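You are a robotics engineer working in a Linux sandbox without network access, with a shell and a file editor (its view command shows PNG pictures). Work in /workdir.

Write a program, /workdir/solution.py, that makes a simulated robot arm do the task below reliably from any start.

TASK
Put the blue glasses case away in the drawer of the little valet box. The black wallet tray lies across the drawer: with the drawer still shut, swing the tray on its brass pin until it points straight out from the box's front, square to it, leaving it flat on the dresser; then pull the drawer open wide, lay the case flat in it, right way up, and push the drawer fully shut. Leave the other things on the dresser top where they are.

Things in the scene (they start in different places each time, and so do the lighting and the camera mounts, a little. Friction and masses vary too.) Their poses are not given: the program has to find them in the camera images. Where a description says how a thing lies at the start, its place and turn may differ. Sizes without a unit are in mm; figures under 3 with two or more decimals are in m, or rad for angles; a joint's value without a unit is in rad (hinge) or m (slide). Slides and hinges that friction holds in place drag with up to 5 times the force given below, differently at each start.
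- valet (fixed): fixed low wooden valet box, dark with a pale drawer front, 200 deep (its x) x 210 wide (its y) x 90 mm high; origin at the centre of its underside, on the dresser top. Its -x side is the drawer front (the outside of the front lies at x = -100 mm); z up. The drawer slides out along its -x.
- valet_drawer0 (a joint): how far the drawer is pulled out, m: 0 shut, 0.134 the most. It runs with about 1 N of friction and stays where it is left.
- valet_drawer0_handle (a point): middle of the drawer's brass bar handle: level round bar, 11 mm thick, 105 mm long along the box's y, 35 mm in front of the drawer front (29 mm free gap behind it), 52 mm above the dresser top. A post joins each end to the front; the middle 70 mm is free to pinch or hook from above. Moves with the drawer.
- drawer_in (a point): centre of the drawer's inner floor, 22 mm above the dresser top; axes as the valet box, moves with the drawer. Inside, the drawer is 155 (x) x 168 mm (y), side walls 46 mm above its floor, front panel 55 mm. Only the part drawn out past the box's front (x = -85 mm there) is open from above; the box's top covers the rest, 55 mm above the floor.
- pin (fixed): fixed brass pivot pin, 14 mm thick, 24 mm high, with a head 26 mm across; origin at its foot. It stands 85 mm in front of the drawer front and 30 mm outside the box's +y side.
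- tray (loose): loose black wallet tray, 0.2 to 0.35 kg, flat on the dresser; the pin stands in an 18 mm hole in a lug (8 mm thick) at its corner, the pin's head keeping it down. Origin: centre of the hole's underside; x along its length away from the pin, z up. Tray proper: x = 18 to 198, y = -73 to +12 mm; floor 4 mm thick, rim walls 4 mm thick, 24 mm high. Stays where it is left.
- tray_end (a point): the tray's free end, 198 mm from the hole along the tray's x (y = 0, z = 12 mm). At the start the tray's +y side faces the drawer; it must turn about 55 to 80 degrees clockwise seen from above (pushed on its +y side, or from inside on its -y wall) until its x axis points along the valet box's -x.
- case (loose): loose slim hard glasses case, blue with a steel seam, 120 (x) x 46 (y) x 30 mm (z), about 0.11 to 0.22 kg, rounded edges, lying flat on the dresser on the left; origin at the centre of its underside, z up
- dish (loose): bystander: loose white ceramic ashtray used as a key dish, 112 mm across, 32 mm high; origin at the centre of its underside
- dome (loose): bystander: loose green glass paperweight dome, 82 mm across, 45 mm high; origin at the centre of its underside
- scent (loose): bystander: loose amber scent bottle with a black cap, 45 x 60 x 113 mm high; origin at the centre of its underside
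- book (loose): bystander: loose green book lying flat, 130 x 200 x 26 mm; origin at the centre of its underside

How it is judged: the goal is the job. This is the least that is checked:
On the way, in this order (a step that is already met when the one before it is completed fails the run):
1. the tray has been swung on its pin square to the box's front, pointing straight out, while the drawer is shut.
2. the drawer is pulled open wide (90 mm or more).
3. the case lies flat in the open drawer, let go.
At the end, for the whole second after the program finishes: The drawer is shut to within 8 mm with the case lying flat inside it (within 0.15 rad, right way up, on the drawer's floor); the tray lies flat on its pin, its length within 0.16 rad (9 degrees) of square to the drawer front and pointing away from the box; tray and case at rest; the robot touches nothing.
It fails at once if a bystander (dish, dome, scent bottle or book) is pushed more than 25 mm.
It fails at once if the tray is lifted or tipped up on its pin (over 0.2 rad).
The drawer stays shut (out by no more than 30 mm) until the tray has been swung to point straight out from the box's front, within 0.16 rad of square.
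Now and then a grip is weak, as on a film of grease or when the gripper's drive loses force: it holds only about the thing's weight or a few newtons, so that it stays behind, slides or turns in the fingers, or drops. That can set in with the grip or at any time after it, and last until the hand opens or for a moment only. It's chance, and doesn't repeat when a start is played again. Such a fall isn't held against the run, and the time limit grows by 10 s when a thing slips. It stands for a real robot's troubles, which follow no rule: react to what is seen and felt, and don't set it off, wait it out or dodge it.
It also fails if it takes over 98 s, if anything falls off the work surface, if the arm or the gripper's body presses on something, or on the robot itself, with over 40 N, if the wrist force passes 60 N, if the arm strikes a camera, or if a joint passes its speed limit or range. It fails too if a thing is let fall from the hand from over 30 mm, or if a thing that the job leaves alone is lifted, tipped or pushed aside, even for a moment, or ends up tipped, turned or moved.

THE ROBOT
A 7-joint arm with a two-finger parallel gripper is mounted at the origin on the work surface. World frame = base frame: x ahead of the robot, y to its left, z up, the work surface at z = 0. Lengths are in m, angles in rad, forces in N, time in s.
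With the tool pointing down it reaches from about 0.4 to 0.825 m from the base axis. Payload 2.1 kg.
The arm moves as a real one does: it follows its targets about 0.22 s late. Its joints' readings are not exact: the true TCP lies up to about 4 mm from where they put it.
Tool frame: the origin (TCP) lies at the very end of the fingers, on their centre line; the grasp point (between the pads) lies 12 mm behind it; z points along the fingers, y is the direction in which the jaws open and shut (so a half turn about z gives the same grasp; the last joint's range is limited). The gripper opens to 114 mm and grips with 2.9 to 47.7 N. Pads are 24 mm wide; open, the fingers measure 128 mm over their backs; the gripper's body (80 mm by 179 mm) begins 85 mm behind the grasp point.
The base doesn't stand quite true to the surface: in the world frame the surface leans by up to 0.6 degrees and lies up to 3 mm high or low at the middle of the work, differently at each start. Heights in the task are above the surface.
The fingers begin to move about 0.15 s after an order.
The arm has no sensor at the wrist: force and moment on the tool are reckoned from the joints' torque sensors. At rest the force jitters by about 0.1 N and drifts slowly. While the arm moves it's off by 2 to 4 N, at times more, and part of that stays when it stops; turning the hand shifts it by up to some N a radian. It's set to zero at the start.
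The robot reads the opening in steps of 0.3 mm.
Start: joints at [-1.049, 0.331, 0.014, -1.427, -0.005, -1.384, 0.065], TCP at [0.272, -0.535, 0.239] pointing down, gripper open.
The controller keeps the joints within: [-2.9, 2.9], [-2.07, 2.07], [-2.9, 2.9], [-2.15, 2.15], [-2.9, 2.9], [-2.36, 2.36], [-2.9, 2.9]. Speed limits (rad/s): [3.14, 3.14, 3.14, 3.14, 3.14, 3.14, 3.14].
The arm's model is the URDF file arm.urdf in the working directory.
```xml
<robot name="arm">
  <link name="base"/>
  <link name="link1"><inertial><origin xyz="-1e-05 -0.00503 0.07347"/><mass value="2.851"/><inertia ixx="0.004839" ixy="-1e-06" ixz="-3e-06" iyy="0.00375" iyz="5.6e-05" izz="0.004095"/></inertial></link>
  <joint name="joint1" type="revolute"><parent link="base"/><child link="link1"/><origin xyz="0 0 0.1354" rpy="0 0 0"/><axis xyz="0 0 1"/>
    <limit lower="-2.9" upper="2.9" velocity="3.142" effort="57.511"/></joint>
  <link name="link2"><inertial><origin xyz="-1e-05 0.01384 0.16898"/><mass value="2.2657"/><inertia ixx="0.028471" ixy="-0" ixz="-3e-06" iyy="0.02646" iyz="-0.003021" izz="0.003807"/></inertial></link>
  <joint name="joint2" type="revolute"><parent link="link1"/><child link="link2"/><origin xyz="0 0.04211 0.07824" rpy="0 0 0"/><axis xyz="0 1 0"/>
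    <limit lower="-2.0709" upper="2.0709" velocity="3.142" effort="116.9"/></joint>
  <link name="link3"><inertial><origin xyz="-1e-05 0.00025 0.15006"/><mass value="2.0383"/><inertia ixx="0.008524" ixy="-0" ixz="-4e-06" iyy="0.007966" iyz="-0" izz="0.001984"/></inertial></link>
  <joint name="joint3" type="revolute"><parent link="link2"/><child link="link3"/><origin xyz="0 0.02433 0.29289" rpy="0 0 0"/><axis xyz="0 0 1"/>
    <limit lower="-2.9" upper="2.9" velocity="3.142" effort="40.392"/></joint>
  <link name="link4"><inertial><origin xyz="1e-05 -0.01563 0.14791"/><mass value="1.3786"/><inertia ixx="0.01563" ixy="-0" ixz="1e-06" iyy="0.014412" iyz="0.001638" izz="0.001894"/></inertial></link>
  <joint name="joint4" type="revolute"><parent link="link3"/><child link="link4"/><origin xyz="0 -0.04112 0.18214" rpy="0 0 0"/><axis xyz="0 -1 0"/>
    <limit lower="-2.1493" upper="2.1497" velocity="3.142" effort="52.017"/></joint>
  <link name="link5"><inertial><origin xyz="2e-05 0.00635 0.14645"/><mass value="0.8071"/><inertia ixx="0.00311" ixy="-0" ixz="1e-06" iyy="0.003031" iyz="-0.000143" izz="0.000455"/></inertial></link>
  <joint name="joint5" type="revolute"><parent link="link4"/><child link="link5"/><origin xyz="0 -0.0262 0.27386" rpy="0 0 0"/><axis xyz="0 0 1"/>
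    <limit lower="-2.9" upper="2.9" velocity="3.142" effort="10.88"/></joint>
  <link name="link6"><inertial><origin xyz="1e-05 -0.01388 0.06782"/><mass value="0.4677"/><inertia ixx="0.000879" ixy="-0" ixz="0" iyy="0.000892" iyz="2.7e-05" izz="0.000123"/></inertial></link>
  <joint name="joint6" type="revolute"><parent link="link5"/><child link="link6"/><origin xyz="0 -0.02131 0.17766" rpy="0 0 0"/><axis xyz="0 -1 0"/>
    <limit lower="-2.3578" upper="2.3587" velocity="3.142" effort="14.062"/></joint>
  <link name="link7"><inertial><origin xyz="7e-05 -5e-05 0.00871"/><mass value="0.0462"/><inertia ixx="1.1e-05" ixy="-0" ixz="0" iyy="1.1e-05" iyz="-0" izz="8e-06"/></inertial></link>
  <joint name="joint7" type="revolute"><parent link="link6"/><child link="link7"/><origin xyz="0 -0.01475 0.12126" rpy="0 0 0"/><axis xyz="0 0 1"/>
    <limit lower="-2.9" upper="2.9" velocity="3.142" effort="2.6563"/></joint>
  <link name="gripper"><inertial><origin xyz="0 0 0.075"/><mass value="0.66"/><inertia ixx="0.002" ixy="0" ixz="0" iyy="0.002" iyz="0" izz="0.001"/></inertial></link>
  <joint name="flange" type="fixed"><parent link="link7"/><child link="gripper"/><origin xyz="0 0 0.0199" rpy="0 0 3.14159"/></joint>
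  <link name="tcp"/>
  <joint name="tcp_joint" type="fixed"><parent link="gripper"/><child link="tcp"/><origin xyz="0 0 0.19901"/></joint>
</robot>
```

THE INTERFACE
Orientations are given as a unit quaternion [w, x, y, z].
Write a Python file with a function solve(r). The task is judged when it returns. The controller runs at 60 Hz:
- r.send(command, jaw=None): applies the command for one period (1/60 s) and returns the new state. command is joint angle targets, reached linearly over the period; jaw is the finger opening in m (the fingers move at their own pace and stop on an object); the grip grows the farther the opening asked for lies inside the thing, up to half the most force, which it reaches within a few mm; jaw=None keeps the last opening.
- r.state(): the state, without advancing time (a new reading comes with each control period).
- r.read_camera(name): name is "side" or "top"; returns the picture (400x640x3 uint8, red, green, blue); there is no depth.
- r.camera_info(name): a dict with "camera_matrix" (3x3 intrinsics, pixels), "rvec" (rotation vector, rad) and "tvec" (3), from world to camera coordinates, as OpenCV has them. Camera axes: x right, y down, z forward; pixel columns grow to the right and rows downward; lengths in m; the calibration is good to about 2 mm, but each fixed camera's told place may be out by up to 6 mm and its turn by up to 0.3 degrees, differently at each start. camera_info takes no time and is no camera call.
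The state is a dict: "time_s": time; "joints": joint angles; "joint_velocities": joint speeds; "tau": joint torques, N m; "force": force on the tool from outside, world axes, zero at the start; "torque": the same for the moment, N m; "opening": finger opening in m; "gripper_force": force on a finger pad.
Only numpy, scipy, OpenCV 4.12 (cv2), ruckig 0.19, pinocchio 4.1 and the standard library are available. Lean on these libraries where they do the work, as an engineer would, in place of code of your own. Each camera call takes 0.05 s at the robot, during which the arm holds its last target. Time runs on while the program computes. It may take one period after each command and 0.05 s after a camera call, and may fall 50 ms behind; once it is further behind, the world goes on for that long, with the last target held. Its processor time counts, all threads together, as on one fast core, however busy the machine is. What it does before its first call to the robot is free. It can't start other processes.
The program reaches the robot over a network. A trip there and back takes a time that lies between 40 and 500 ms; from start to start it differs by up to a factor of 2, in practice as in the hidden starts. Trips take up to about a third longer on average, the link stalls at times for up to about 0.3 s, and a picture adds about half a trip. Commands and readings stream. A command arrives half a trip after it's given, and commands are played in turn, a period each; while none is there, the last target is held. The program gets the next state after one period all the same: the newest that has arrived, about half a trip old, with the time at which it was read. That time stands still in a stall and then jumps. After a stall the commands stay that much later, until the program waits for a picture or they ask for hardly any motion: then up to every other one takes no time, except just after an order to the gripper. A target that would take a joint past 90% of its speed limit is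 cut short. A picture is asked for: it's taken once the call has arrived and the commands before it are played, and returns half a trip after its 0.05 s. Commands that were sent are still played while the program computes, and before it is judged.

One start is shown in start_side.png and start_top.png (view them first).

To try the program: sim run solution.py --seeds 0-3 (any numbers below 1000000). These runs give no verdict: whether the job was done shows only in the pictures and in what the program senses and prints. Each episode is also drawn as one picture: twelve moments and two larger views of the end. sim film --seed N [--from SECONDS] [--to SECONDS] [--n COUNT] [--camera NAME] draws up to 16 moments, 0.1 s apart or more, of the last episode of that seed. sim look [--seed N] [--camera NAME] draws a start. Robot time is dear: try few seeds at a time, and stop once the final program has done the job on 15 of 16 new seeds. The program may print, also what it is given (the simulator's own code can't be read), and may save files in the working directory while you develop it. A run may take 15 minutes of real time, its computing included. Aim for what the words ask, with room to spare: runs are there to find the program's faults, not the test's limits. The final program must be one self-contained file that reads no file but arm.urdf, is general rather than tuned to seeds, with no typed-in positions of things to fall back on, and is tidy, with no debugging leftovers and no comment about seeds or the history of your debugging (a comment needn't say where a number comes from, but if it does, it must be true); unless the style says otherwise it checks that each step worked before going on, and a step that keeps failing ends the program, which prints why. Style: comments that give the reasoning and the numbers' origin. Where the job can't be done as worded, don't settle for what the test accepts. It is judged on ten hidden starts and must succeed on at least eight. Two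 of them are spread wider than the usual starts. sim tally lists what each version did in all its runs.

View /workdir/start_side.png

View /workdir/start_top.png

```bash
cd /workdir; ls -la; sim --help; sim run --help; sim look --help; sim film --help; nproc; python3 -V; cat arm.urdf | head -50
```

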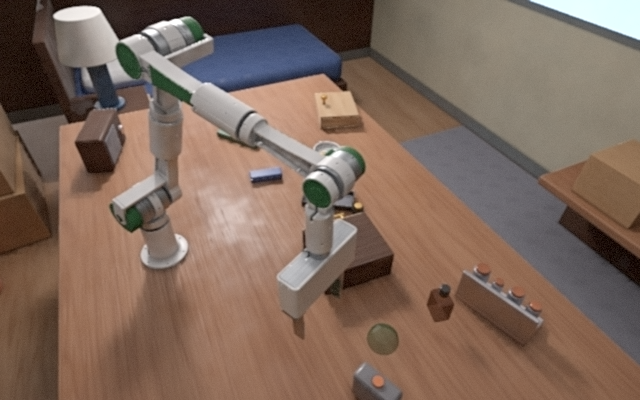

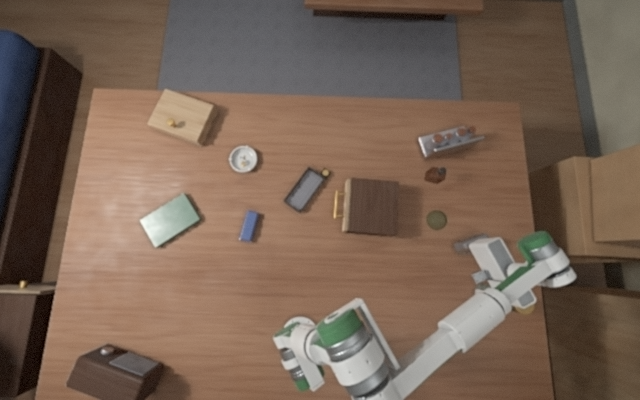

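```text
total 688
drwxr-xr-x  3 agent agent   4096 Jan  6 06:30 .
drwxr-xr-x 23 root  root    4096 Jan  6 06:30 ..
-rw-r--r--  1 agent agent   3466 Jan  1  1970 arm.urdf
drwxr-xr-x  2 agent agent   4096 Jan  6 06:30 pics
-rw-r--r--  1 agent agent 358306 Jan  1  1970 start_side.png
-rw-r--r--  1 agent agent 324249 Jan  1  1970 start_top.png
usage: sim [-h] {run,look,film,tally} ...

positional arguments:
  {run,look,film,tally}

options:
  -h, --help            show this help message and exit
usage: sim run [-h] [--seeds SEEDS] [--film] program

positional arguments:
  program

options:
  -h, --help     show this help message and exit
  --seeds SEEDS
  --film
usage: sim look [-h] [--seed SEED] [--camera CAMERA]

options:
  -h, --help       show this help message and exit
  --seed SEED
  --camera CAMERA
usage: sim film [-h] [--seed SEED] [--from START] [--to STOP] [--n N]
                [--camera CAMERA]

options:
  -h, --help       show this help message and exit
  --seed SEED
  --from START
  --to STOP
  --n N
  --camera CAMERA
4
Python 3.13.15
<robot name="arm">
  <link name="base"/>
  <link name="link1"><inertial><origin xyz="-1e-05 -0.00503 0.07347"/><mass value="2.851"/><inertia ixx="0.004839" ixy="-1e-06" ixz="-3e-06" iyy="0.00375" iyz="5.6e-05" izz="0.004095"/></inertial></link>
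  <joint name="joint1" type="revolute"><parent link="base"/><child link="link1"/><origin xyz="0 0 0.1354" rpy="0 0 0"/><axis xyz="0 0 1"/>
    <limit lower="-2.9" upper="2.9" velocity="3.142" effort="57.511"/></joint>
  <link name="link2"><inertial><origin xyz="-1e-05 0.01384 0.16898"/><mass value="2.2657"/><inertia ixx="0.028471" ixy="-0" ixz="-3e-06" iyy="0.02646" iyz="-0.003021" izz="0.003807"/></inertial></link>
  <joint name="joint2" type="revolute"><parent link="link1"/><child link="link2"/><origin xyz="0 0.04211 0.07824" rpy="0 0 0"/><axis xyz="0 1 0"/>
    <limit lower="-2.0709" upper="2.0709" velocity="3.142" effort="116.9"/></joint>
  <link name="link3"><inertial><origin xyz="-1e-05 0.00025 0.15006"/><mass value="2.0383"/><inertia ixx="0.008524" ixy="-0" ixz="-4e-06" iyy="0.007966" iyz="-0" izz="0.001984"/></inertial></link>
  <joint name="joint3" type="revolute"><parent link="link2"/><child link="link3"/><origin xyz="0 0.02433 0.29289" rpy="0 0 0"/><axis xyz="0 0 1"/>
    <limit lower="-2.9" upper="2.9" velocity="3.142" effort="40.392"/></joint>
  <link name="link4"><inertial><origin xyz="1e-05 -0.01563 0.14791"/><mass value="1.3786"/><inertia ixx="0.01563" ixy="-0" ixz="1e-06" iyy="0.014412" iyz="0.001638" izz="0.001894"/></inertial></link>
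  <joint name="joint4" type="revolute"><parent link="link3"/><child link="link4"/><origin xyz="0 -0.04112 0.18214" rpy="0 0 0"/><axis xyz="0 -1 0"/>
    <limit lower="-2.1493" upper="2.1497" velocity="3.142" effort="52.017"/></joint>
  <link name="link5"><inertial><origin xyz="2e-05 0.00635 0.14645"/><mass value="0.8071"/><inertia ixx="0.00311" ixy="-0" ixz="1e-06" iyy="0.003031" iyz="-0.000143" izz="0.000455"/></inertial></link>
  <joint name="joint5" type="revolute"><parent link="link4"/><child link="link5"/><origin xyz="0 -0.0262 0.27386" rpy="0 0 0"/><axis xyz="0 0 1"/>
    <limit lower="-2.9" upper="2.9" velocity="3.142" effort="10.88"/></joint>
  <link name="link6"><inertial><origin xyz="1e-05 -0.01388 0.06782"/><mass value="0.4677"/><inertia ixx="0.000879" ixy="-0" ixz="0" iyy="0.000892" iyz="2.7e-05" izz="0.000123"/></inertial></link>
  <joint name="joint6" type="revolute"><parent link="link5"/><child link="link6"/><origin xyz="0 -0.02131 0.17766" rpy="0 0 0"/><axis xyz="0 -1 0"/>
    <limit lower="-2.3578" upper="2.3587" velocity="3.142" effort="14.062"/></joint>
  <link name="link7"><inertial><origin xyz="7e-05 -5e-05 0.00871"/><mass value="0.0462"/><inertia ixx="1.1e-05" ixy="-0" ixz="0" iyy="1.1e-05" iyz="-0" izz="8e-06"/></inertial></link>
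  <joint name="joint7" type="revolute"><parent link="link6"/><child link="link7"/><origin xyz="0 -0.01475 0.12126" rpy="0 0 0"/><axis xyz="0 0 1"/>
    <limit lower="-2.9" upper="2.9" velocity="3.142" effort="2.6563"/></joint>
  <link name="gripper"><inertial><origin xyz="0 0 0.075"/><mass value="0.66"/><inertia ixx="0.002" ixy="0" ixz="0" iyy="0.002" iyz="0" izz="0.001"/></inertial></link>
  <joint name="flange" type="fixed"><parent link="link7"/><child link="gripper"/><origin xyz="0 0 0.0199" rpy="0 0 3.14159"/></joint>
  <link name="tcp"/>
  <joint name="tcp_joint" type="fixed"><parent link="gripper"/><child link="tcp"/><origin xyz="0 0 0.19901"/></joint>
</robot>
```

```bash
cd /workdir; mkdir -p data; cat > cap.py <<'E'
import numpy as np, cv2, pickle, time, os
def solve(r):
    s=r.state(); print(s)
    d={}
    for c in ("top","side"):
        d[c]=[r.read_camera(c) for _ in range(2)]; d[c+"_info"]=r.camera_info(c)
        print(c,d[c+"_info"], r.state()["time_s"])
    n=len(os.listdir("data"))
    pickle.dump(d,open(f"data/s{n}_{time.time_ns()%100000}.pkl","wb"))
E
sim run cap.py --seeds 0-1; ls data pics; for s in 2 3 4; do sim look --seed $s --camera top; done; sim tally
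```

```text
seed 0: ran (2.17 s)
  peaks (forces smoothed over 0.04 s; joint_speed as a share of its limit): {'wrist_N': 0.06, 'joint_speed': 0.0}
  printed:
    {'time_s': 0.0, 'joints': array([-1.04769896e+00,  3.34760078e-01,  1.73646432e-02, -1.42730948e+00,
            1.27830334e-05, -1.38360322e+00,  6.65274846e-02]), 'joint_velocities': array([ 1.86182369e-03, -6.96145864e-04, -1.56501875e-03,  7.35118999e-04,
           -1.44141179e-03,  2.08000460e-03, -2.40992846e-05]), 'tau': array([ -0.02998061, -19.15540382,  -0.85787166,  12.53387222,
            -0.44682464,  -0.25126833,   0.06725213]), 'force': array([0., 0., 0.]), 'torque': array([-0.00425549, -0.00275261, -0.00640093]), 'gripper_force': 0.0, 'opening': 0.11347499999999999}
    top {'camera_matrix': array([[293.32592683,   0.        , 313.73990523],
           [  0.        , 293.32592683, 196.91258453],
           [  0.        ,   0.        ,   1.        ]]), 'rvec': array([ 2.08098357, -2.13660711,  0.21583731]), 'tvec': array([-0.02183427,  0.54930573,  1.09170854])} 0.375
    side {'camera_matrix': array([[414.11090516,   0.        , 320.05045808],
           [  0.        , 414.11090516, 194.6669788 ],
           [  0.        ,   0.        ,   1.        ]]), 'rvec': array([ 2.23079177, -0.51298323,  0.24109668]), 'tvec': array([-0.50776009,  0.18211988,  1.28106787])} 0.8167
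seed 1: ran (1.87 s)
  peaks (forces smoothed over 0.04 s; joint_speed as a share of its limit): {'wrist_N': 0.35, 'joint_speed': 0.0}
  printed:
    {'time_s': 0.0, 'joints': array([-1.05062265,  0.33061009,  0.01716029, -1.43150389, -0.00482528,
           -1.38049428,  0.06626681]), 'joint_velocities': array([ 0.00076945, -0.00031512,  0.00437817,  0.00174331,  0.0132724 ,
            0.00243399,  0.00245139]), 'tau': array([ 1.84727491e-01, -2.38980319e+01, -6.63513811e-01,  1.01622872e+01,
           -4.30356113e-01,  2.38851731e-02,  6.77320675e-02]), 'force': array([0., 0., 0.]), 'torque': array([ 0.0063165 , -0.01445186,  0.00427573]), 'gripper_force': 0.0, 'opening': 0.11347499999999999}
    top {'camera_matrix': array([[293.32592683,   0.        , 313.73990523],
           [  0.        , 293.32592683, 196.91258453],
           [  0.        ,   0.        ,   1.        ]]), 'rvec': array([ 2.06554533, -2.15221324,  0.21638098]), 'tvec': array([0.00145347, 0.54540076, 1.11315276])} 0.2583
    side {'camera_matrix': array([[414.11090516,   0.        , 320.05045808],
           [  0.        , 414.11090516, 194.6669788 ],
           [  0.        ,   0.        ,   1.        ]]), 'rvec': array([ 2.23717388, -0.5596652 ,  0.21365106]), 'tvec': array([-0.49431668,  0.207143  ,  1.28373847])} 0.5417
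2 run
data:
s0_15831.pkl
s1_92987.pkl

pics:
picture: /workdir/pics/look_1.png
picture: /workdir/pics/look_2.png
picture: /workdir/pics/look_3.png
version 1, cap.py: 2 runs, on seeds 0-1; peak wrist force 0 N, highest fall 0 mm, largest shift of a thing to be left alone 0 mm
The program as it stands hasn't run.
```

```bash
cd /workdir; cat > v.py <<'E'
import pickle,glob,cv2,numpy as np
for i,f in enumerate(sorted(glob.glob("data/s[01]_*"))):
    d=pickle.load(open(f,"rb"))
    for c in ("top","side"):
        R=cv2.Rodrigues(d[c+"_info"]["rvec"])[0]; print(c,-R.T@d[c+"_info"]["tvec"], R[2])
    t=cv2.resize(d["top"][0][130:270,210:430,::-1],None,fx=5,fy=5,interpolation=cv2.INTER_CUBIC)
    s=cv2.resize(d["side"][0][150:290,220:440,::-1],None,fx=5,fy=5,interpolation=cv2.INTER_CUBIC)
    cv2.imwrite(f"pics/z{i}.png",np.vstack([t,s]))
    print(np.std(d["top"][0].astype(float)-d["top"][1]))
cv2.imwrite("pics/l.png",np.vstack([cv2.imread(f"pics/look_{i}.png") for i in (1,2,3)]))
E
python3 v.py
```

View /workdir/pics/z0.png

View /workdir/pics/z1.png

View /workdir/pics/l.png

```text
top [ 0.3022716  -0.02114567  1.20198083] [ 2.07408638e-01  1.65099777e-04 -9.78254379e-01]
side [ 0.08594965 -0.97033788  0.99312573] [ 0.3271421   0.67253372 -0.66383465]
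2.336004088237094
top [ 0.31003247 -0.03895404  1.18169519] [ 0.20753863  0.00229799 -0.97822412]
side [ 0.07834201 -0.99063426  0.97192034] [ 0.33524023  0.68272735 -0.64922828]
2.4858657223357783
```

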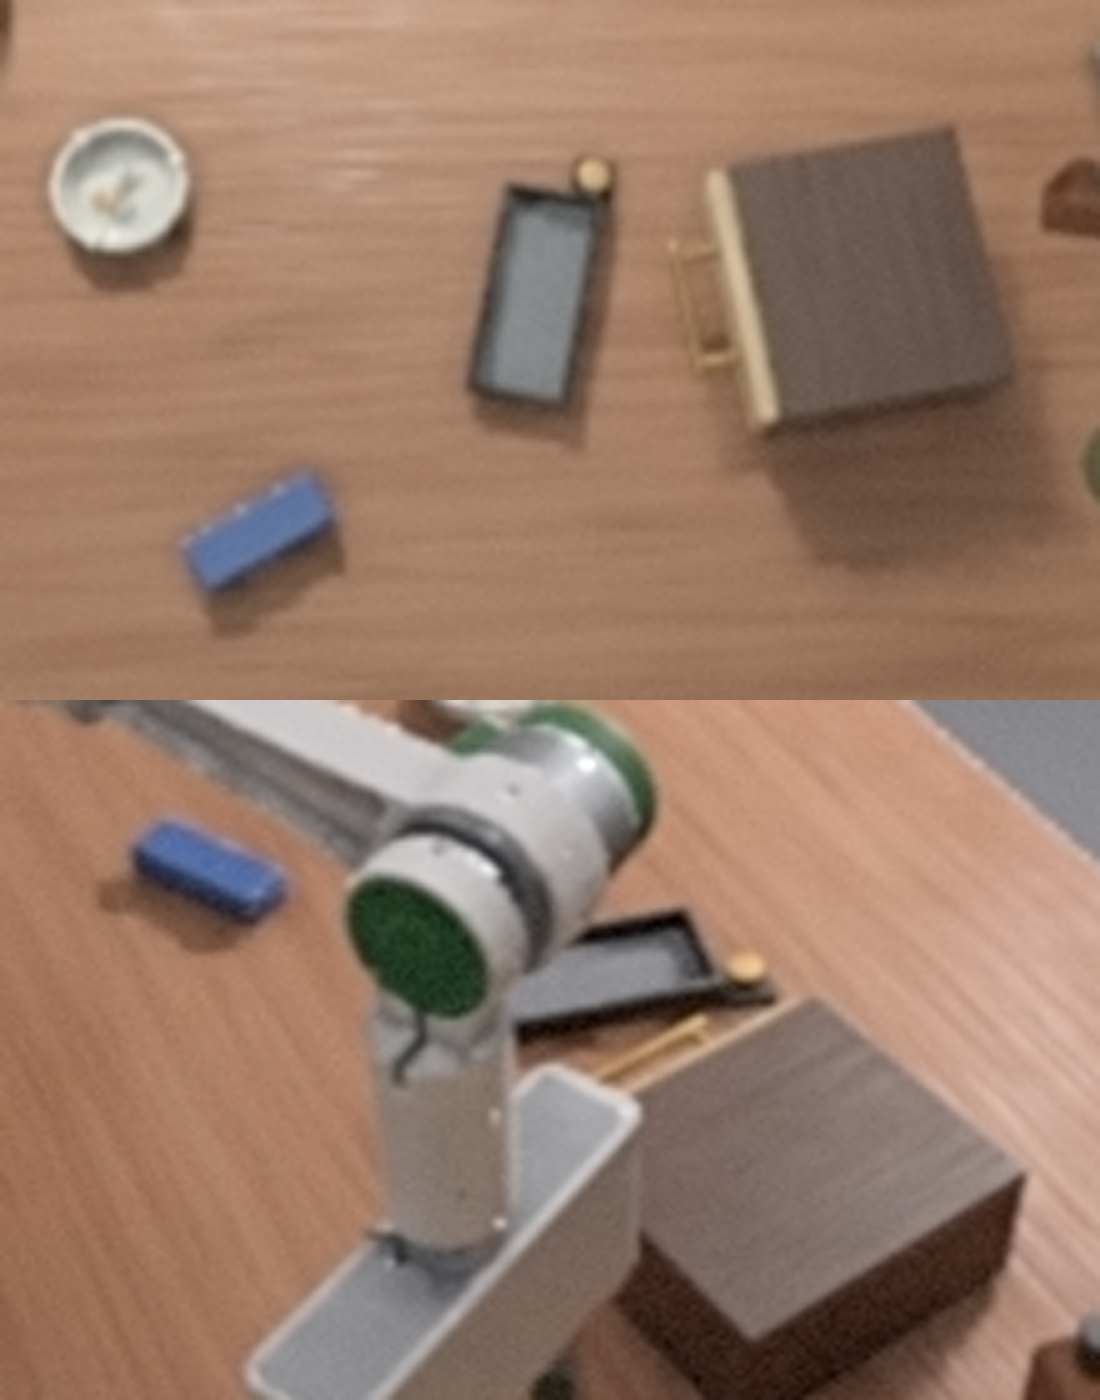

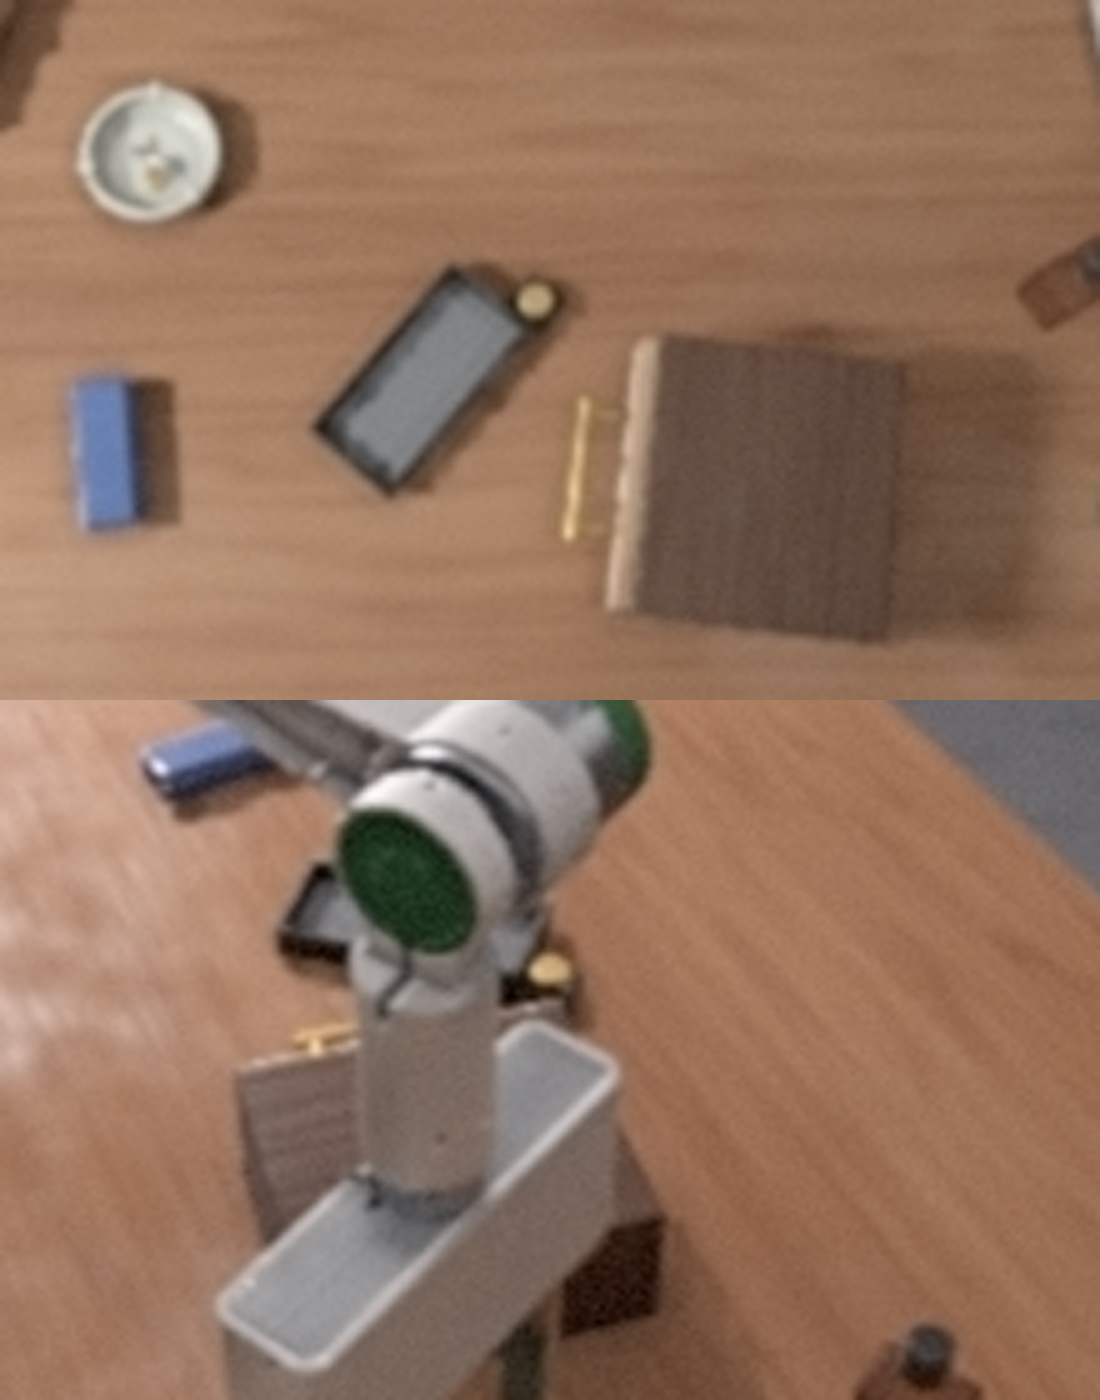

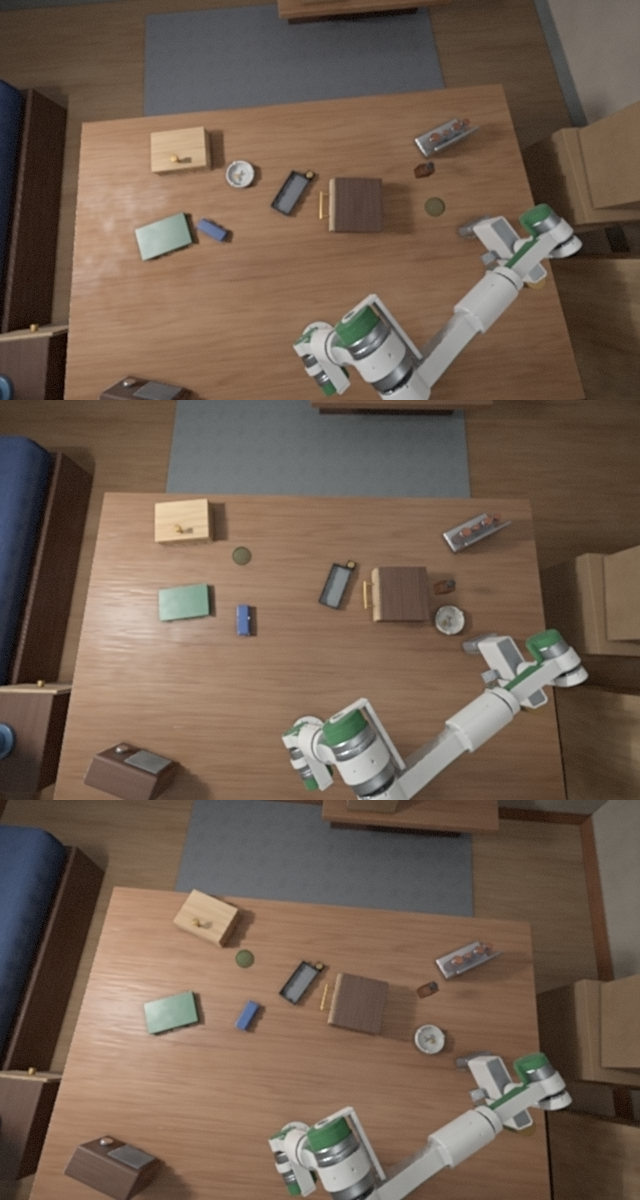

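```bash
cd /workdir; cat > cap.py <<'E'
import numpy as np, pickle, time
def solve(r):
    d={}
    for c in ("top","side"):
        d[c]=[r.read_camera(c)]; d[c+"_info"]=r.camera_info(c)
    print(r.state()["time_s"])
    pickle.dump(d,open(f"data/t{time.time_ns()}.pkl","wb"))
E
sim run cap.py --seeds 2-17 | grep -v -e peaks -e printed | paste - -; cat > v.py <<'E'
import pickle,glob,cv2,numpy as np
o=[]
for i,f in enumerate(sorted(glob.glob("data/*.pkl"))):
    d=pickle.load(open(f,"rb")); ci=d["top_info"]
    R=cv2.Rodrigues(ci["rvec"])[0]
    X,Y=np.meshgrid(np.arange(1.0,.3,-.002),np.arange(.65,-.45,-.002),indexing="ij")
    P=np.stack([X,Y,X*0+.02],-1)@R.T+ci["tvec"]; P=P@ci["camera_matrix"].T
    m=(P[...,:2]/P[...,2:]).astype(np.float32)
    o.append(cv2.remap(d["top"][0][...,::-1],m,None,cv2.INTER_CUBIC))
cv2.imwrite("pics/all.png",np.vstack([np.hstack(o[i:i+3]) for i in range(0,18,3)]))
E
python3 v.py
```

View /workdir/pics/all.png

```text
seed 2: ran (1.76 s)	    0.4
seed 3: ran (1.77 s)	    0.3917
seed 4: ran (1.65 s)	    0.3167
seed 5: ran (1.8 s)	    0.4583
seed 6: ran (1.6 s)	    0.275
seed 7: ran (1.62 s)	    0.2917
seed 8: ran (1.59 s)	    0.2667
seed 9: ran (1.58 s)	    0.25
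seed 10: ran (1.74 s)	    0.3833
seed 11: ran (1.66 s)	    0.3083
seed 12: ran (1.7 s)	    0.35
seed 13: ran (1.7 s)	    0.3417
seed 14: ran (1.73 s)	    0.3833
seed 15: ran (1.69 s)	    0.35
seed 16: ran (1.72 s)	    0.3667
seed 17: ran (1.7 s)	    0.3417
16 run
```

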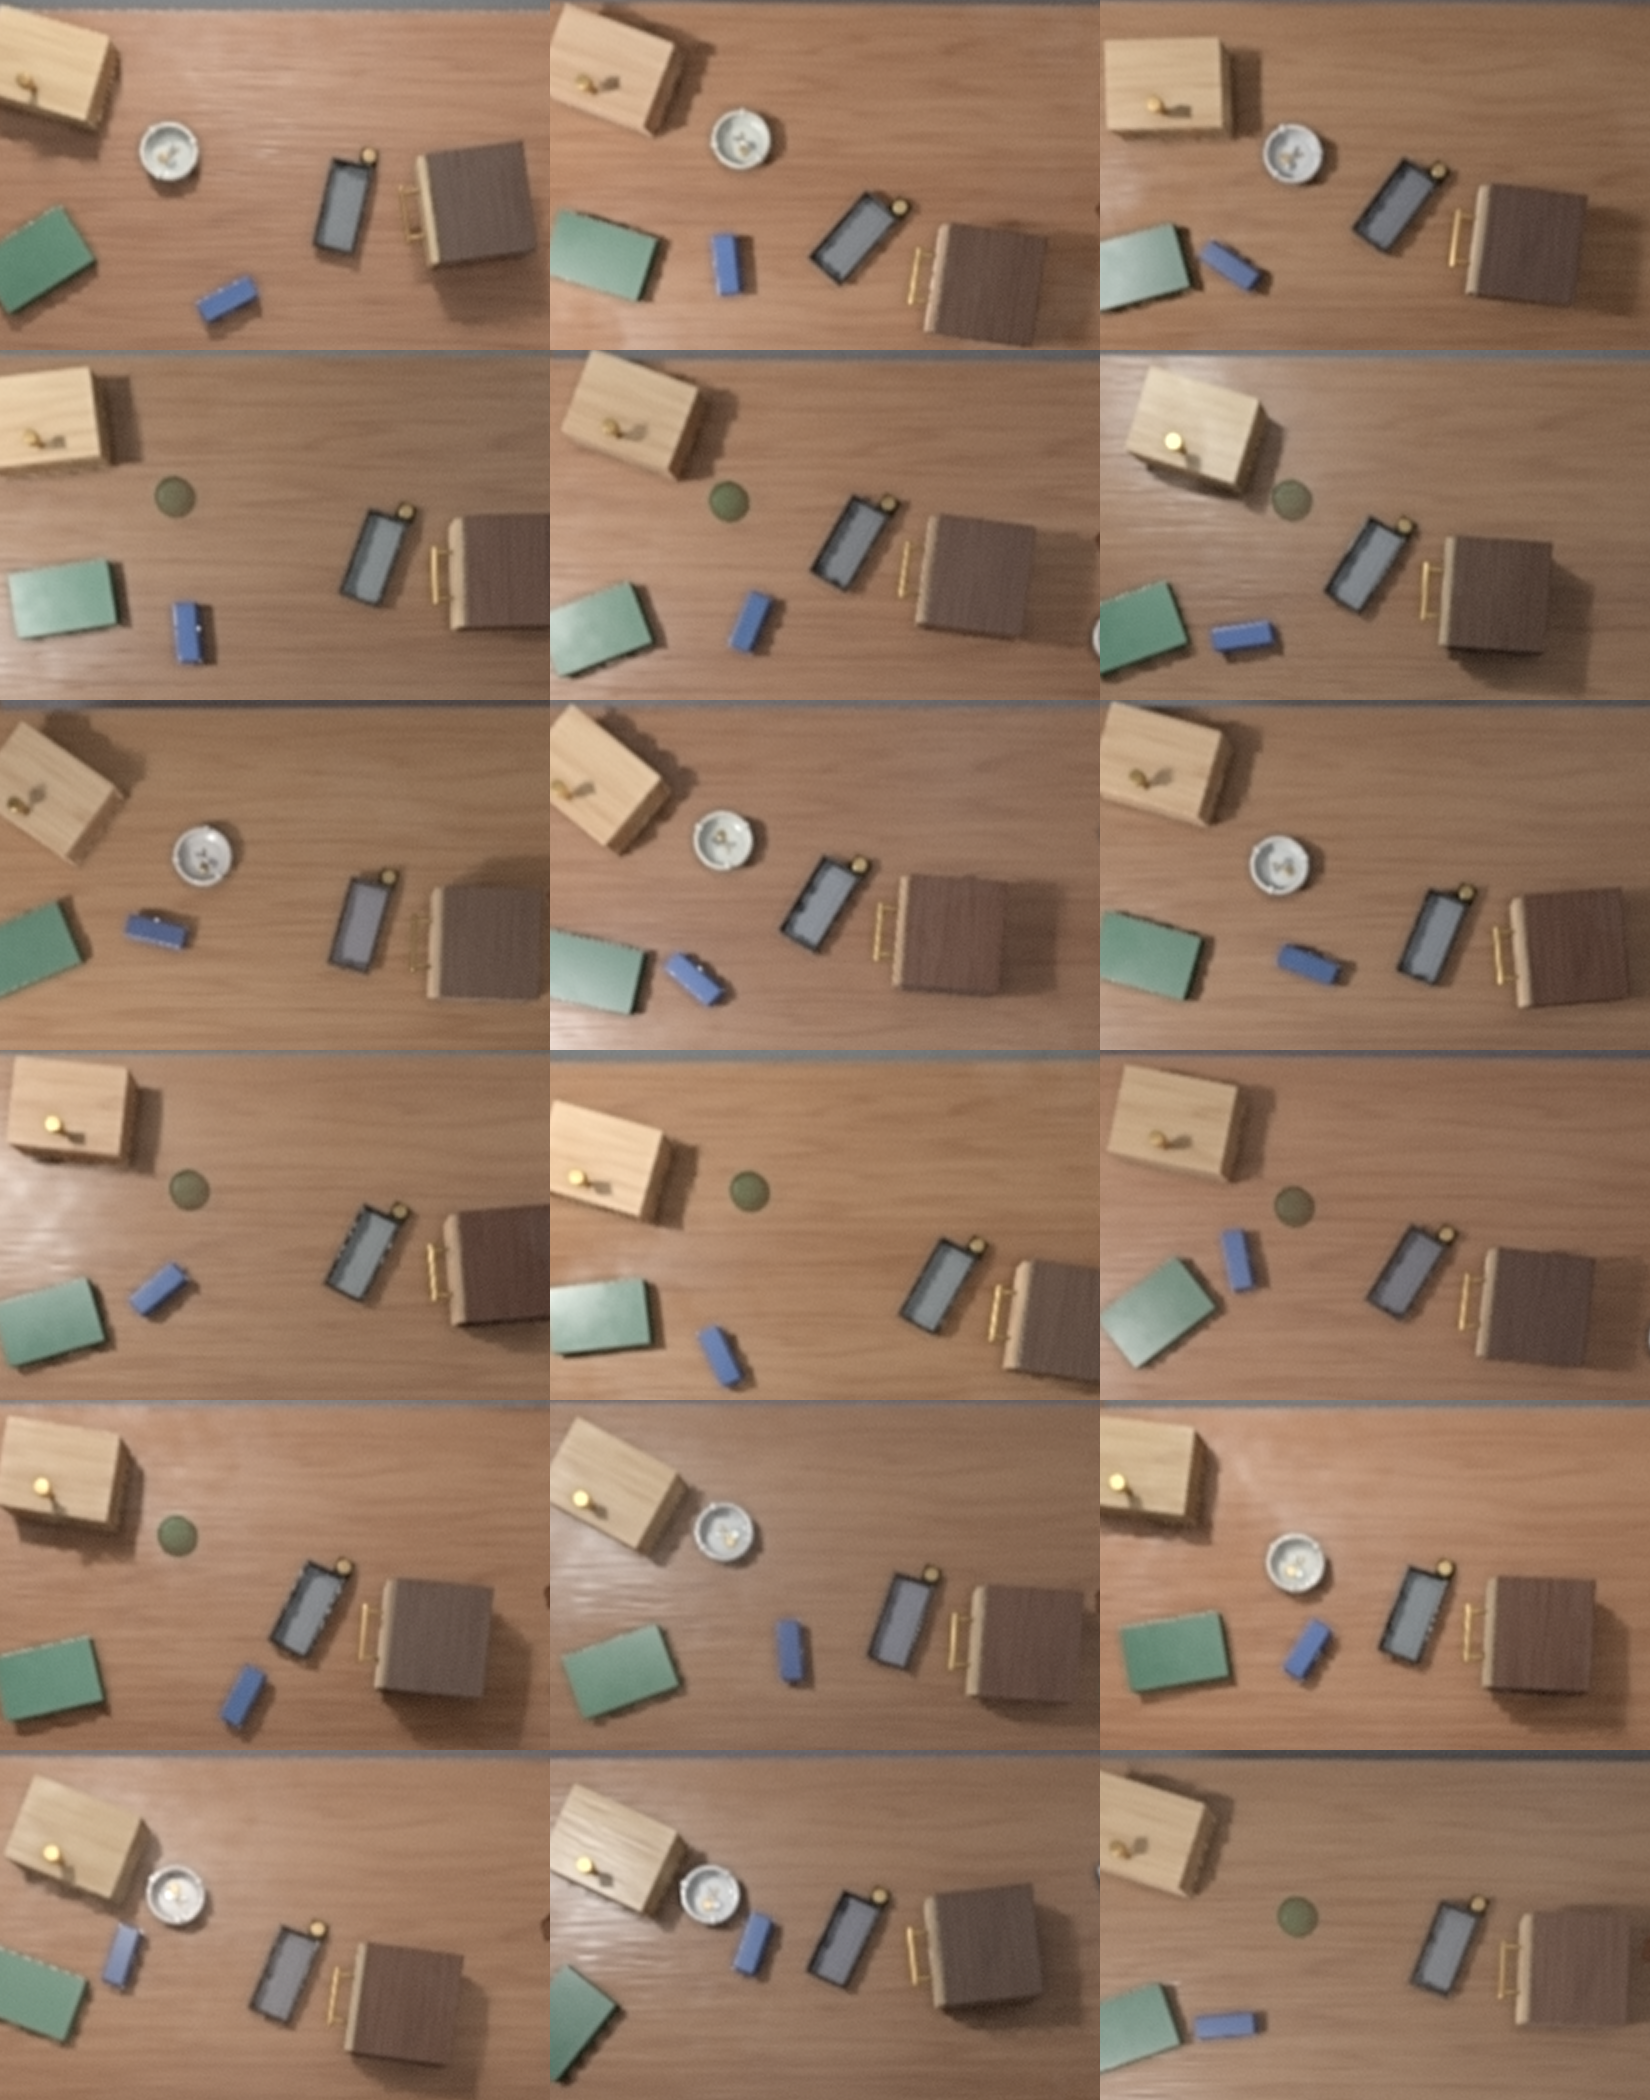

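```bash
cd /workdir; cat > vis.py <<'E'
import cv2
import numpy as np
from scipy.ndimage import map_coordinates
from scipy.optimize import minimize

cv2.setNumThreads(1)
BOX_FRONT, BOX_MOUTH, BOX_BACK, BOX_HALF, BOX_TOP = -0.100, -0.085, 0.100, 0.105, 0.090
PIN_IN_BOX = np.array([-0.185, 0.135])
BAR_X, BAR_Z, BAR_R = -0.135, 0.052, 0.0055
TRAY_X, TRAY_Y, TRAY_H = (0.018, 0.198), (-0.073, 0.012), 0.024
CASE = np.array([0.120, 0.046, 0.030])

def rot2(a):
    return np.array([[np.cos(a), -np.sin(a)], [np.sin(a), np.cos(a)]])

def wrap(a, period=2*np.pi):
    return (a + period / 2) % period - period / 2

def place(pose, pts):
    out = np.array(pts, float)
    out[..., :2] = out[..., :2] @ rot2(pose[2]).T + pose[:2]
    return out

class View:
    def __init__(self, rgb, info):
        self.K = np.asarray(info["camera_matrix"], float)
        self.R = cv2.Rodrigues(np.asarray(info["rvec"], float))[0]
        self.t = np.asarray(info["tvec"], float).ravel()
        self.eye = -self.R.T @ self.t
        self.rgb = cv2.GaussianBlur(rgb.astype(np.float32), (0, 0), 0.6)
        r, g, b = cv2.split(self.rgb)
        total = r + g + b + 30
        self.light = np.log(total)
        self.warm = (r - b) / total
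        self.blue = (b - np.maximum(r, g)) / total
        self.yellow = (g - b) / total

    def project(self, pts):
        p = (pts @ self.R.T + self.t) @ self.K.T
        return p[..., :2] / p[..., 2:]

    def sample(self, channel, pts):
        uv = self.project(pts)
        return map_coordinates(channel, [uv[..., 1], uv[..., 0]], order=1, mode="nearest")

CELL = 0.004
GRID = np.stack(np.meshgrid(np.arange(0.25, 0.95, CELL), np.arange(-0.55, 0.70, CELL), indexing="ij"), -1)

def plan_view(view, channel, z):
    return view.sample(channel, np.dstack([GRID, np.full(GRID.shape[:2], z)]))

def edge(a, b, z, out, n=16, step=0.004):
    xy = np.linspace(a, b, n)
    d = step * np.asarray(out, float)
    return np.stack([np.c_[xy - d, np.full(n, z)], np.c_[xy + d, np.full(n, z)]])

def ring(centre, radius, z, n=12):
    a = np.arange(n) * 2 * np.pi / n
    return np.c_[centre[0] + radius * np.cos(a), centre[1] + radius * np.sin(a), np.full(n, z)]

def polish(score, start, steps):
    start, steps = np.asarray(start, float), np.asarray(steps, float)
    n = len(start)
    res = minimize(lambda u: -score(start + u * steps), np.zeros(n), method="Nelder-Mead",
                   options=dict(initial_simplex=np.vstack([np.zeros(n), np.eye(n)]) - 0.25, xatol=0.03, fatol=1.0))
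    return start + res.x * steps, -res.fun

def contrast(view, channel, pose, pairs):
    inner, outer = view.sample(channel, place(pose, pairs))
    return outer - inner

def outline(view, pose, xs, ys, z_low, z_high, trim):
    eye = rot2(-pose[2]) @ (view.eye[:2] - pose[:2])
    (x0, x1), (y0, y1) = xs, ys
    sides = [((x0, y0 + trim), (x0, y1 - trim), (-1, 0)), ((x1, y0 + trim), (x1, y1 - trim), (1, 0)),
             ((x0 + trim, y0), (x1 - trim, y0), (0, -1)), ((x0 + trim, y1), (x1 - trim, y1), (0, 1))]
    return np.concatenate([edge(a, b, z_low if (eye - a) @ out > 0 else z_high, out) for a, b, out in sides], 1)

def pin_score(view, xy):
    return (view.sample(view.light, ring(xy, 0.009, 0.027)).mean()
            - view.sample(view.light, ring(xy, 0.017, 0.027)).mean())

def tray_score(view, pose):
    pairs = outline(view, pose, TRAY_X, TRAY_Y, 0.0, TRAY_H, 0.008)
    return np.mean(contrast(view, view.light, pose, pairs) + 4 * contrast(view, view.warm, pose, pairs))

def find_tray(view):
    """Whole-table search"""
    light, warm = plan_view(view, view.light, 0.015), plan_view(view, view.warm, 0.015)
    dark = np.clip(np.median(light) - light, 0, 1)
    grey = np.clip(1 - np.abs(warm) / np.median(warm), 0, 1)
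    k = np.stack(np.meshgrid(*[np.arange(-30, 31) * CELL] * 2, indexing="ij"), -1)
    half = np.array([np.ptp(TRAY_X), np.ptp(TRAY_Y)]) / 2
    best = (-np.inf,)
    for yaw in np.arange(0, np.pi, np.radians(6)):
        d = (np.abs(k @ rot2(yaw)) - half).max(-1)
        floor, rim, around = [(m / m.sum()).astype(np.float32) for m in (d < -0.012, abs(d + 0.003) < 0.005, abs(d - 0.012) < 0.005)]
        match = cv2.filter2D(dark, -1, rim - (floor + around) / 2) + cv2.filter2D(grey, -1, floor - around) / 2
        i = np.unravel_index(match.argmax(), match.shape)
        if match[i] > best[0]:
            best = (match[i], GRID[i], yaw)
    _, centre, yaw = best
    poses = [np.r_[centre - rot2(a) @ [np.mean(TRAY_X), np.mean(TRAY_Y)], a] for a in (yaw, yaw + np.pi)]
    poses = [polish(lambda p: tray_score(view, p), p, (0.004, 0.004, 0.03))[0] for p in poses]
    return max(poses, key=lambda p: pin_score(view, p[:2])), best[0]

def box_score(view, pose):
    h = BOX_HALF
    front = edge((BOX_MOUTH, -0.09), (BOX_MOUTH, 0.09), BOX_TOP, (-1, 0), 24)
    rest = outline(view, pose, (BOX_MOUTH, BOX_BACK), (-h, h), BOX_TOP, BOX_TOP, 0.01)[:, 16:]
    c = np.hypot(contrast(view, view.light, pose, rest).reshape(3, -1).mean(1), 4 * contrast(view, view.warm, pose, rest).reshape(3, -1).mean(1))
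    return contrast(view, view.light, pose, front).mean() + c.sum()

def find_box(view, pin):
    def about_pin(yaw):
        return np.r_[pin - rot2(yaw) @ PIN_IN_BOX, yaw]
    return about_pin
E
cat > v.py <<'E'
import pickle,glob,time
from vis import *
o=[]
for i,f in enumerate(sorted(glob.glob("data/*.pkl"))):
    d=pickle.load(open(f,"rb")); t0=time.time(); v=View(d["top"][0],d["top_info"])
    tr,m=find_tray(v); pin,ps=polish(lambda p:pin_score(v,p),tr[:2],(.003,.003))
    ap=find_box(v,pin)
    ys=tr[2]+np.radians(np.arange(-230,-205+60,1.)); ys=tr[2]+np.pi-np.radians(np.arange(35,100,1.))
    sc=[box_score(v,ap(y)) for y in ys]; y=ys[np.argmax(sc)]
    b,bs=polish(lambda p:box_score(v,p),ap(y),(.003,.003,.02))
    print(i,tr.round(3),round(m,2),round(tray_score(v,tr),2),((pin-tr[:2])*1e3).round(1),round(ps,2),b.round(3),round(bs,2),np.degrees(wrap(b[2]-y)).round(1),((rot2(-b[2])@(pin-b[:2])-PIN_IN_BOX)*1e3).round(1),np.degrees(wrap(tr[2]-b[2]-np.pi)).round(1),round(time.time()-t0,2))
    X,Y=np.meshgrid(np.arange(-.26,.14,.001),np.arange(.18,-.14,-.001))
    im=cv2.remap(d["top"][0][...,::-1],v.project(place(b,np.dstack([X,Y,X*0+.09]))).astype(np.float32),None,cv2.INTER_CUBIC)
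    def dr(P):
        P=v.eye+(P-v.eye)*((.09-v.eye[2])/(P[:,2:]-v.eye[2])); l=(P[:,:2]-b[:2])@rot2(b[2])
        for x,y in l: cv2.circle(im,(int(round((x+.26)*1e3)),int(round((.18-y)*1e3))),1,(0,255,0),-1)
    dr(place(b,outline(v,b,(BOX_MOUTH,.1),(-.105,.105),.09,.09,.01).mean(0))); dr(place(tr,outline(v,tr,TRAY_X,TRAY_Y,0,.024,.008).mean(0)))
    dr(place(b,edge((BAR_X,-.052),(BAR_X,.052),.052,(1,0),4).mean(0)));dr(place(b,edge((-.1,-.1),(-.1,.1),.077,(1,0),6).mean(0))); dr(place(b,ring(PIN_IN_BOX,.013,.027)))
    o.append(im)
o+=[im*0]*2
cv2.imwrite("pics/all.png",np.vstack([np.hstack(o[i:i+4]) for i in range(0,20,4)]))
E
python3 v.py
```

View /workdir/pics/all.png

```text
0 [ 0.686 -0.089  2.926] 0.83 0.4 [0.1 2.6] 0.37 [ 0.58  -0.287  4.851] 1.06 0.3 [ 0.8 -2.3] 69.7 0.29
1 [ 0.587 -0.052  2.424] 0.86 0.46 [-3.1  3.7] 0.6 [ 0.424 -0.213  4.569] 0.8 -0.1 [-1.2 -0.1] 57.1 0.3
2 [ 0.659 -0.03   2.512] 0.85 0.46 [-4.2  4.3] 0.51 [ 0.502 -0.195  4.575] 0.84 -1.8 [-4.3 -7. ] 61.8 0.29
3 [ 0.678 -0.163  2.809] 0.77 0.37 [-3.8  3.6] 0.43 [ 0.547 -0.347  4.734] 0.87 -0.7 [ 0.5 -4.4] 69.7 0.3
4 [ 0.695 -0.03   2.629] 0.87 0.44 [-5.   4.1] 0.42 [ 0.538 -0.19   4.58 ] 0.76 -1.2 [ 2.9 -5.4] 68.2 0.29
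5 [0.645 0.036 2.582] 0.74 0.39 [0.4 5.1] 0.42 [ 0.501 -0.135  4.641] 1.07 -1.0 [-1.  -3.7] 62.0 0.29
6 [ 0.648 -0.13   2.869] 0.77 0.33 [-4.8  3.3] 0.38 [ 0.506 -0.305  4.672] 0.69 -0.7 [ 0.5 -4.9] 76.7 0.29
7 [0.671 0.027 2.594] 0.83 0.44 [-4.5  5.1] 0.5 [ 0.521 -0.142  4.634] 0.66 -0.1 [ 0.2 -3.6] 63.1 0.3
8 [ 0.617 -0.085  2.764] 0.8 0.43 [-5.1  4.8] 0.5 [ 0.493 -0.275  4.796] 0.92 0.4 [ 0.2 -0.3] 63.6 0.29
9 [ 0.678 -0.152  2.69 ] 0.78 0.38 [-4.2  3.7] 0.37 [ 0.559 -0.342  4.792] 1.01 -1.6 [ 0.3 -5.4] 59.6 0.3
10 [ 0.609 -0.206  2.641] 0.81 0.41 [-2.8  3.9] 0.47 [ 0.452 -0.366  4.565] 0.78 -1.7 [ 0.3 -6.1] 69.7 0.31
11 [ 0.633 -0.046  2.593] 0.81 0.38 [-3.5  4. ] 0.48 [ 0.477 -0.213  4.609] 0.83 -0.5 [-0.6 -1.2] 64.5 0.29
12 [ 0.663 -0.041  2.671] 0.75 0.38 [0.8 5.3] 0.42 [ 0.513 -0.205  4.627] 0.94 0.0 [4.3 0.7] 68.0 0.29
13 [ 0.651 -0.115  2.824] 0.75 0.34 [-2.1  3.4] 0.42 [ 0.504 -0.286  4.652] 0.7 -0.3 [ 1.7 -1.2] 75.3 0.29
14 [ 0.661 -0.045  2.777] 0.75 0.4 [-0.8  5.6] 0.5 [ 0.521 -0.216  4.667] 1.02 -0.7 [ 2.1 -3.7] 71.7 0.3
15 [0.64  0.012 2.761] 0.71 0.31 [-0.7  2.7] 0.44 [ 0.484 -0.15   4.577] 0.93 -1.0 [ 0.6 -3.5] 76.0 0.3
16 [ 0.707 -0.012  2.709] 0.83 0.44 [-2.9  4.2] 0.5 [ 0.594 -0.206  4.829] 0.87 -0.6 [ 1.5 -2.2] 58.6 0.3
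17 [ 0.694 -0.11   2.762] 0.78 0.33 [-5.1  5.7] 0.42 [ 0.544 -0.283  4.693] 0.51 1.6 [4.2 6.4] 69.4 0.31
```

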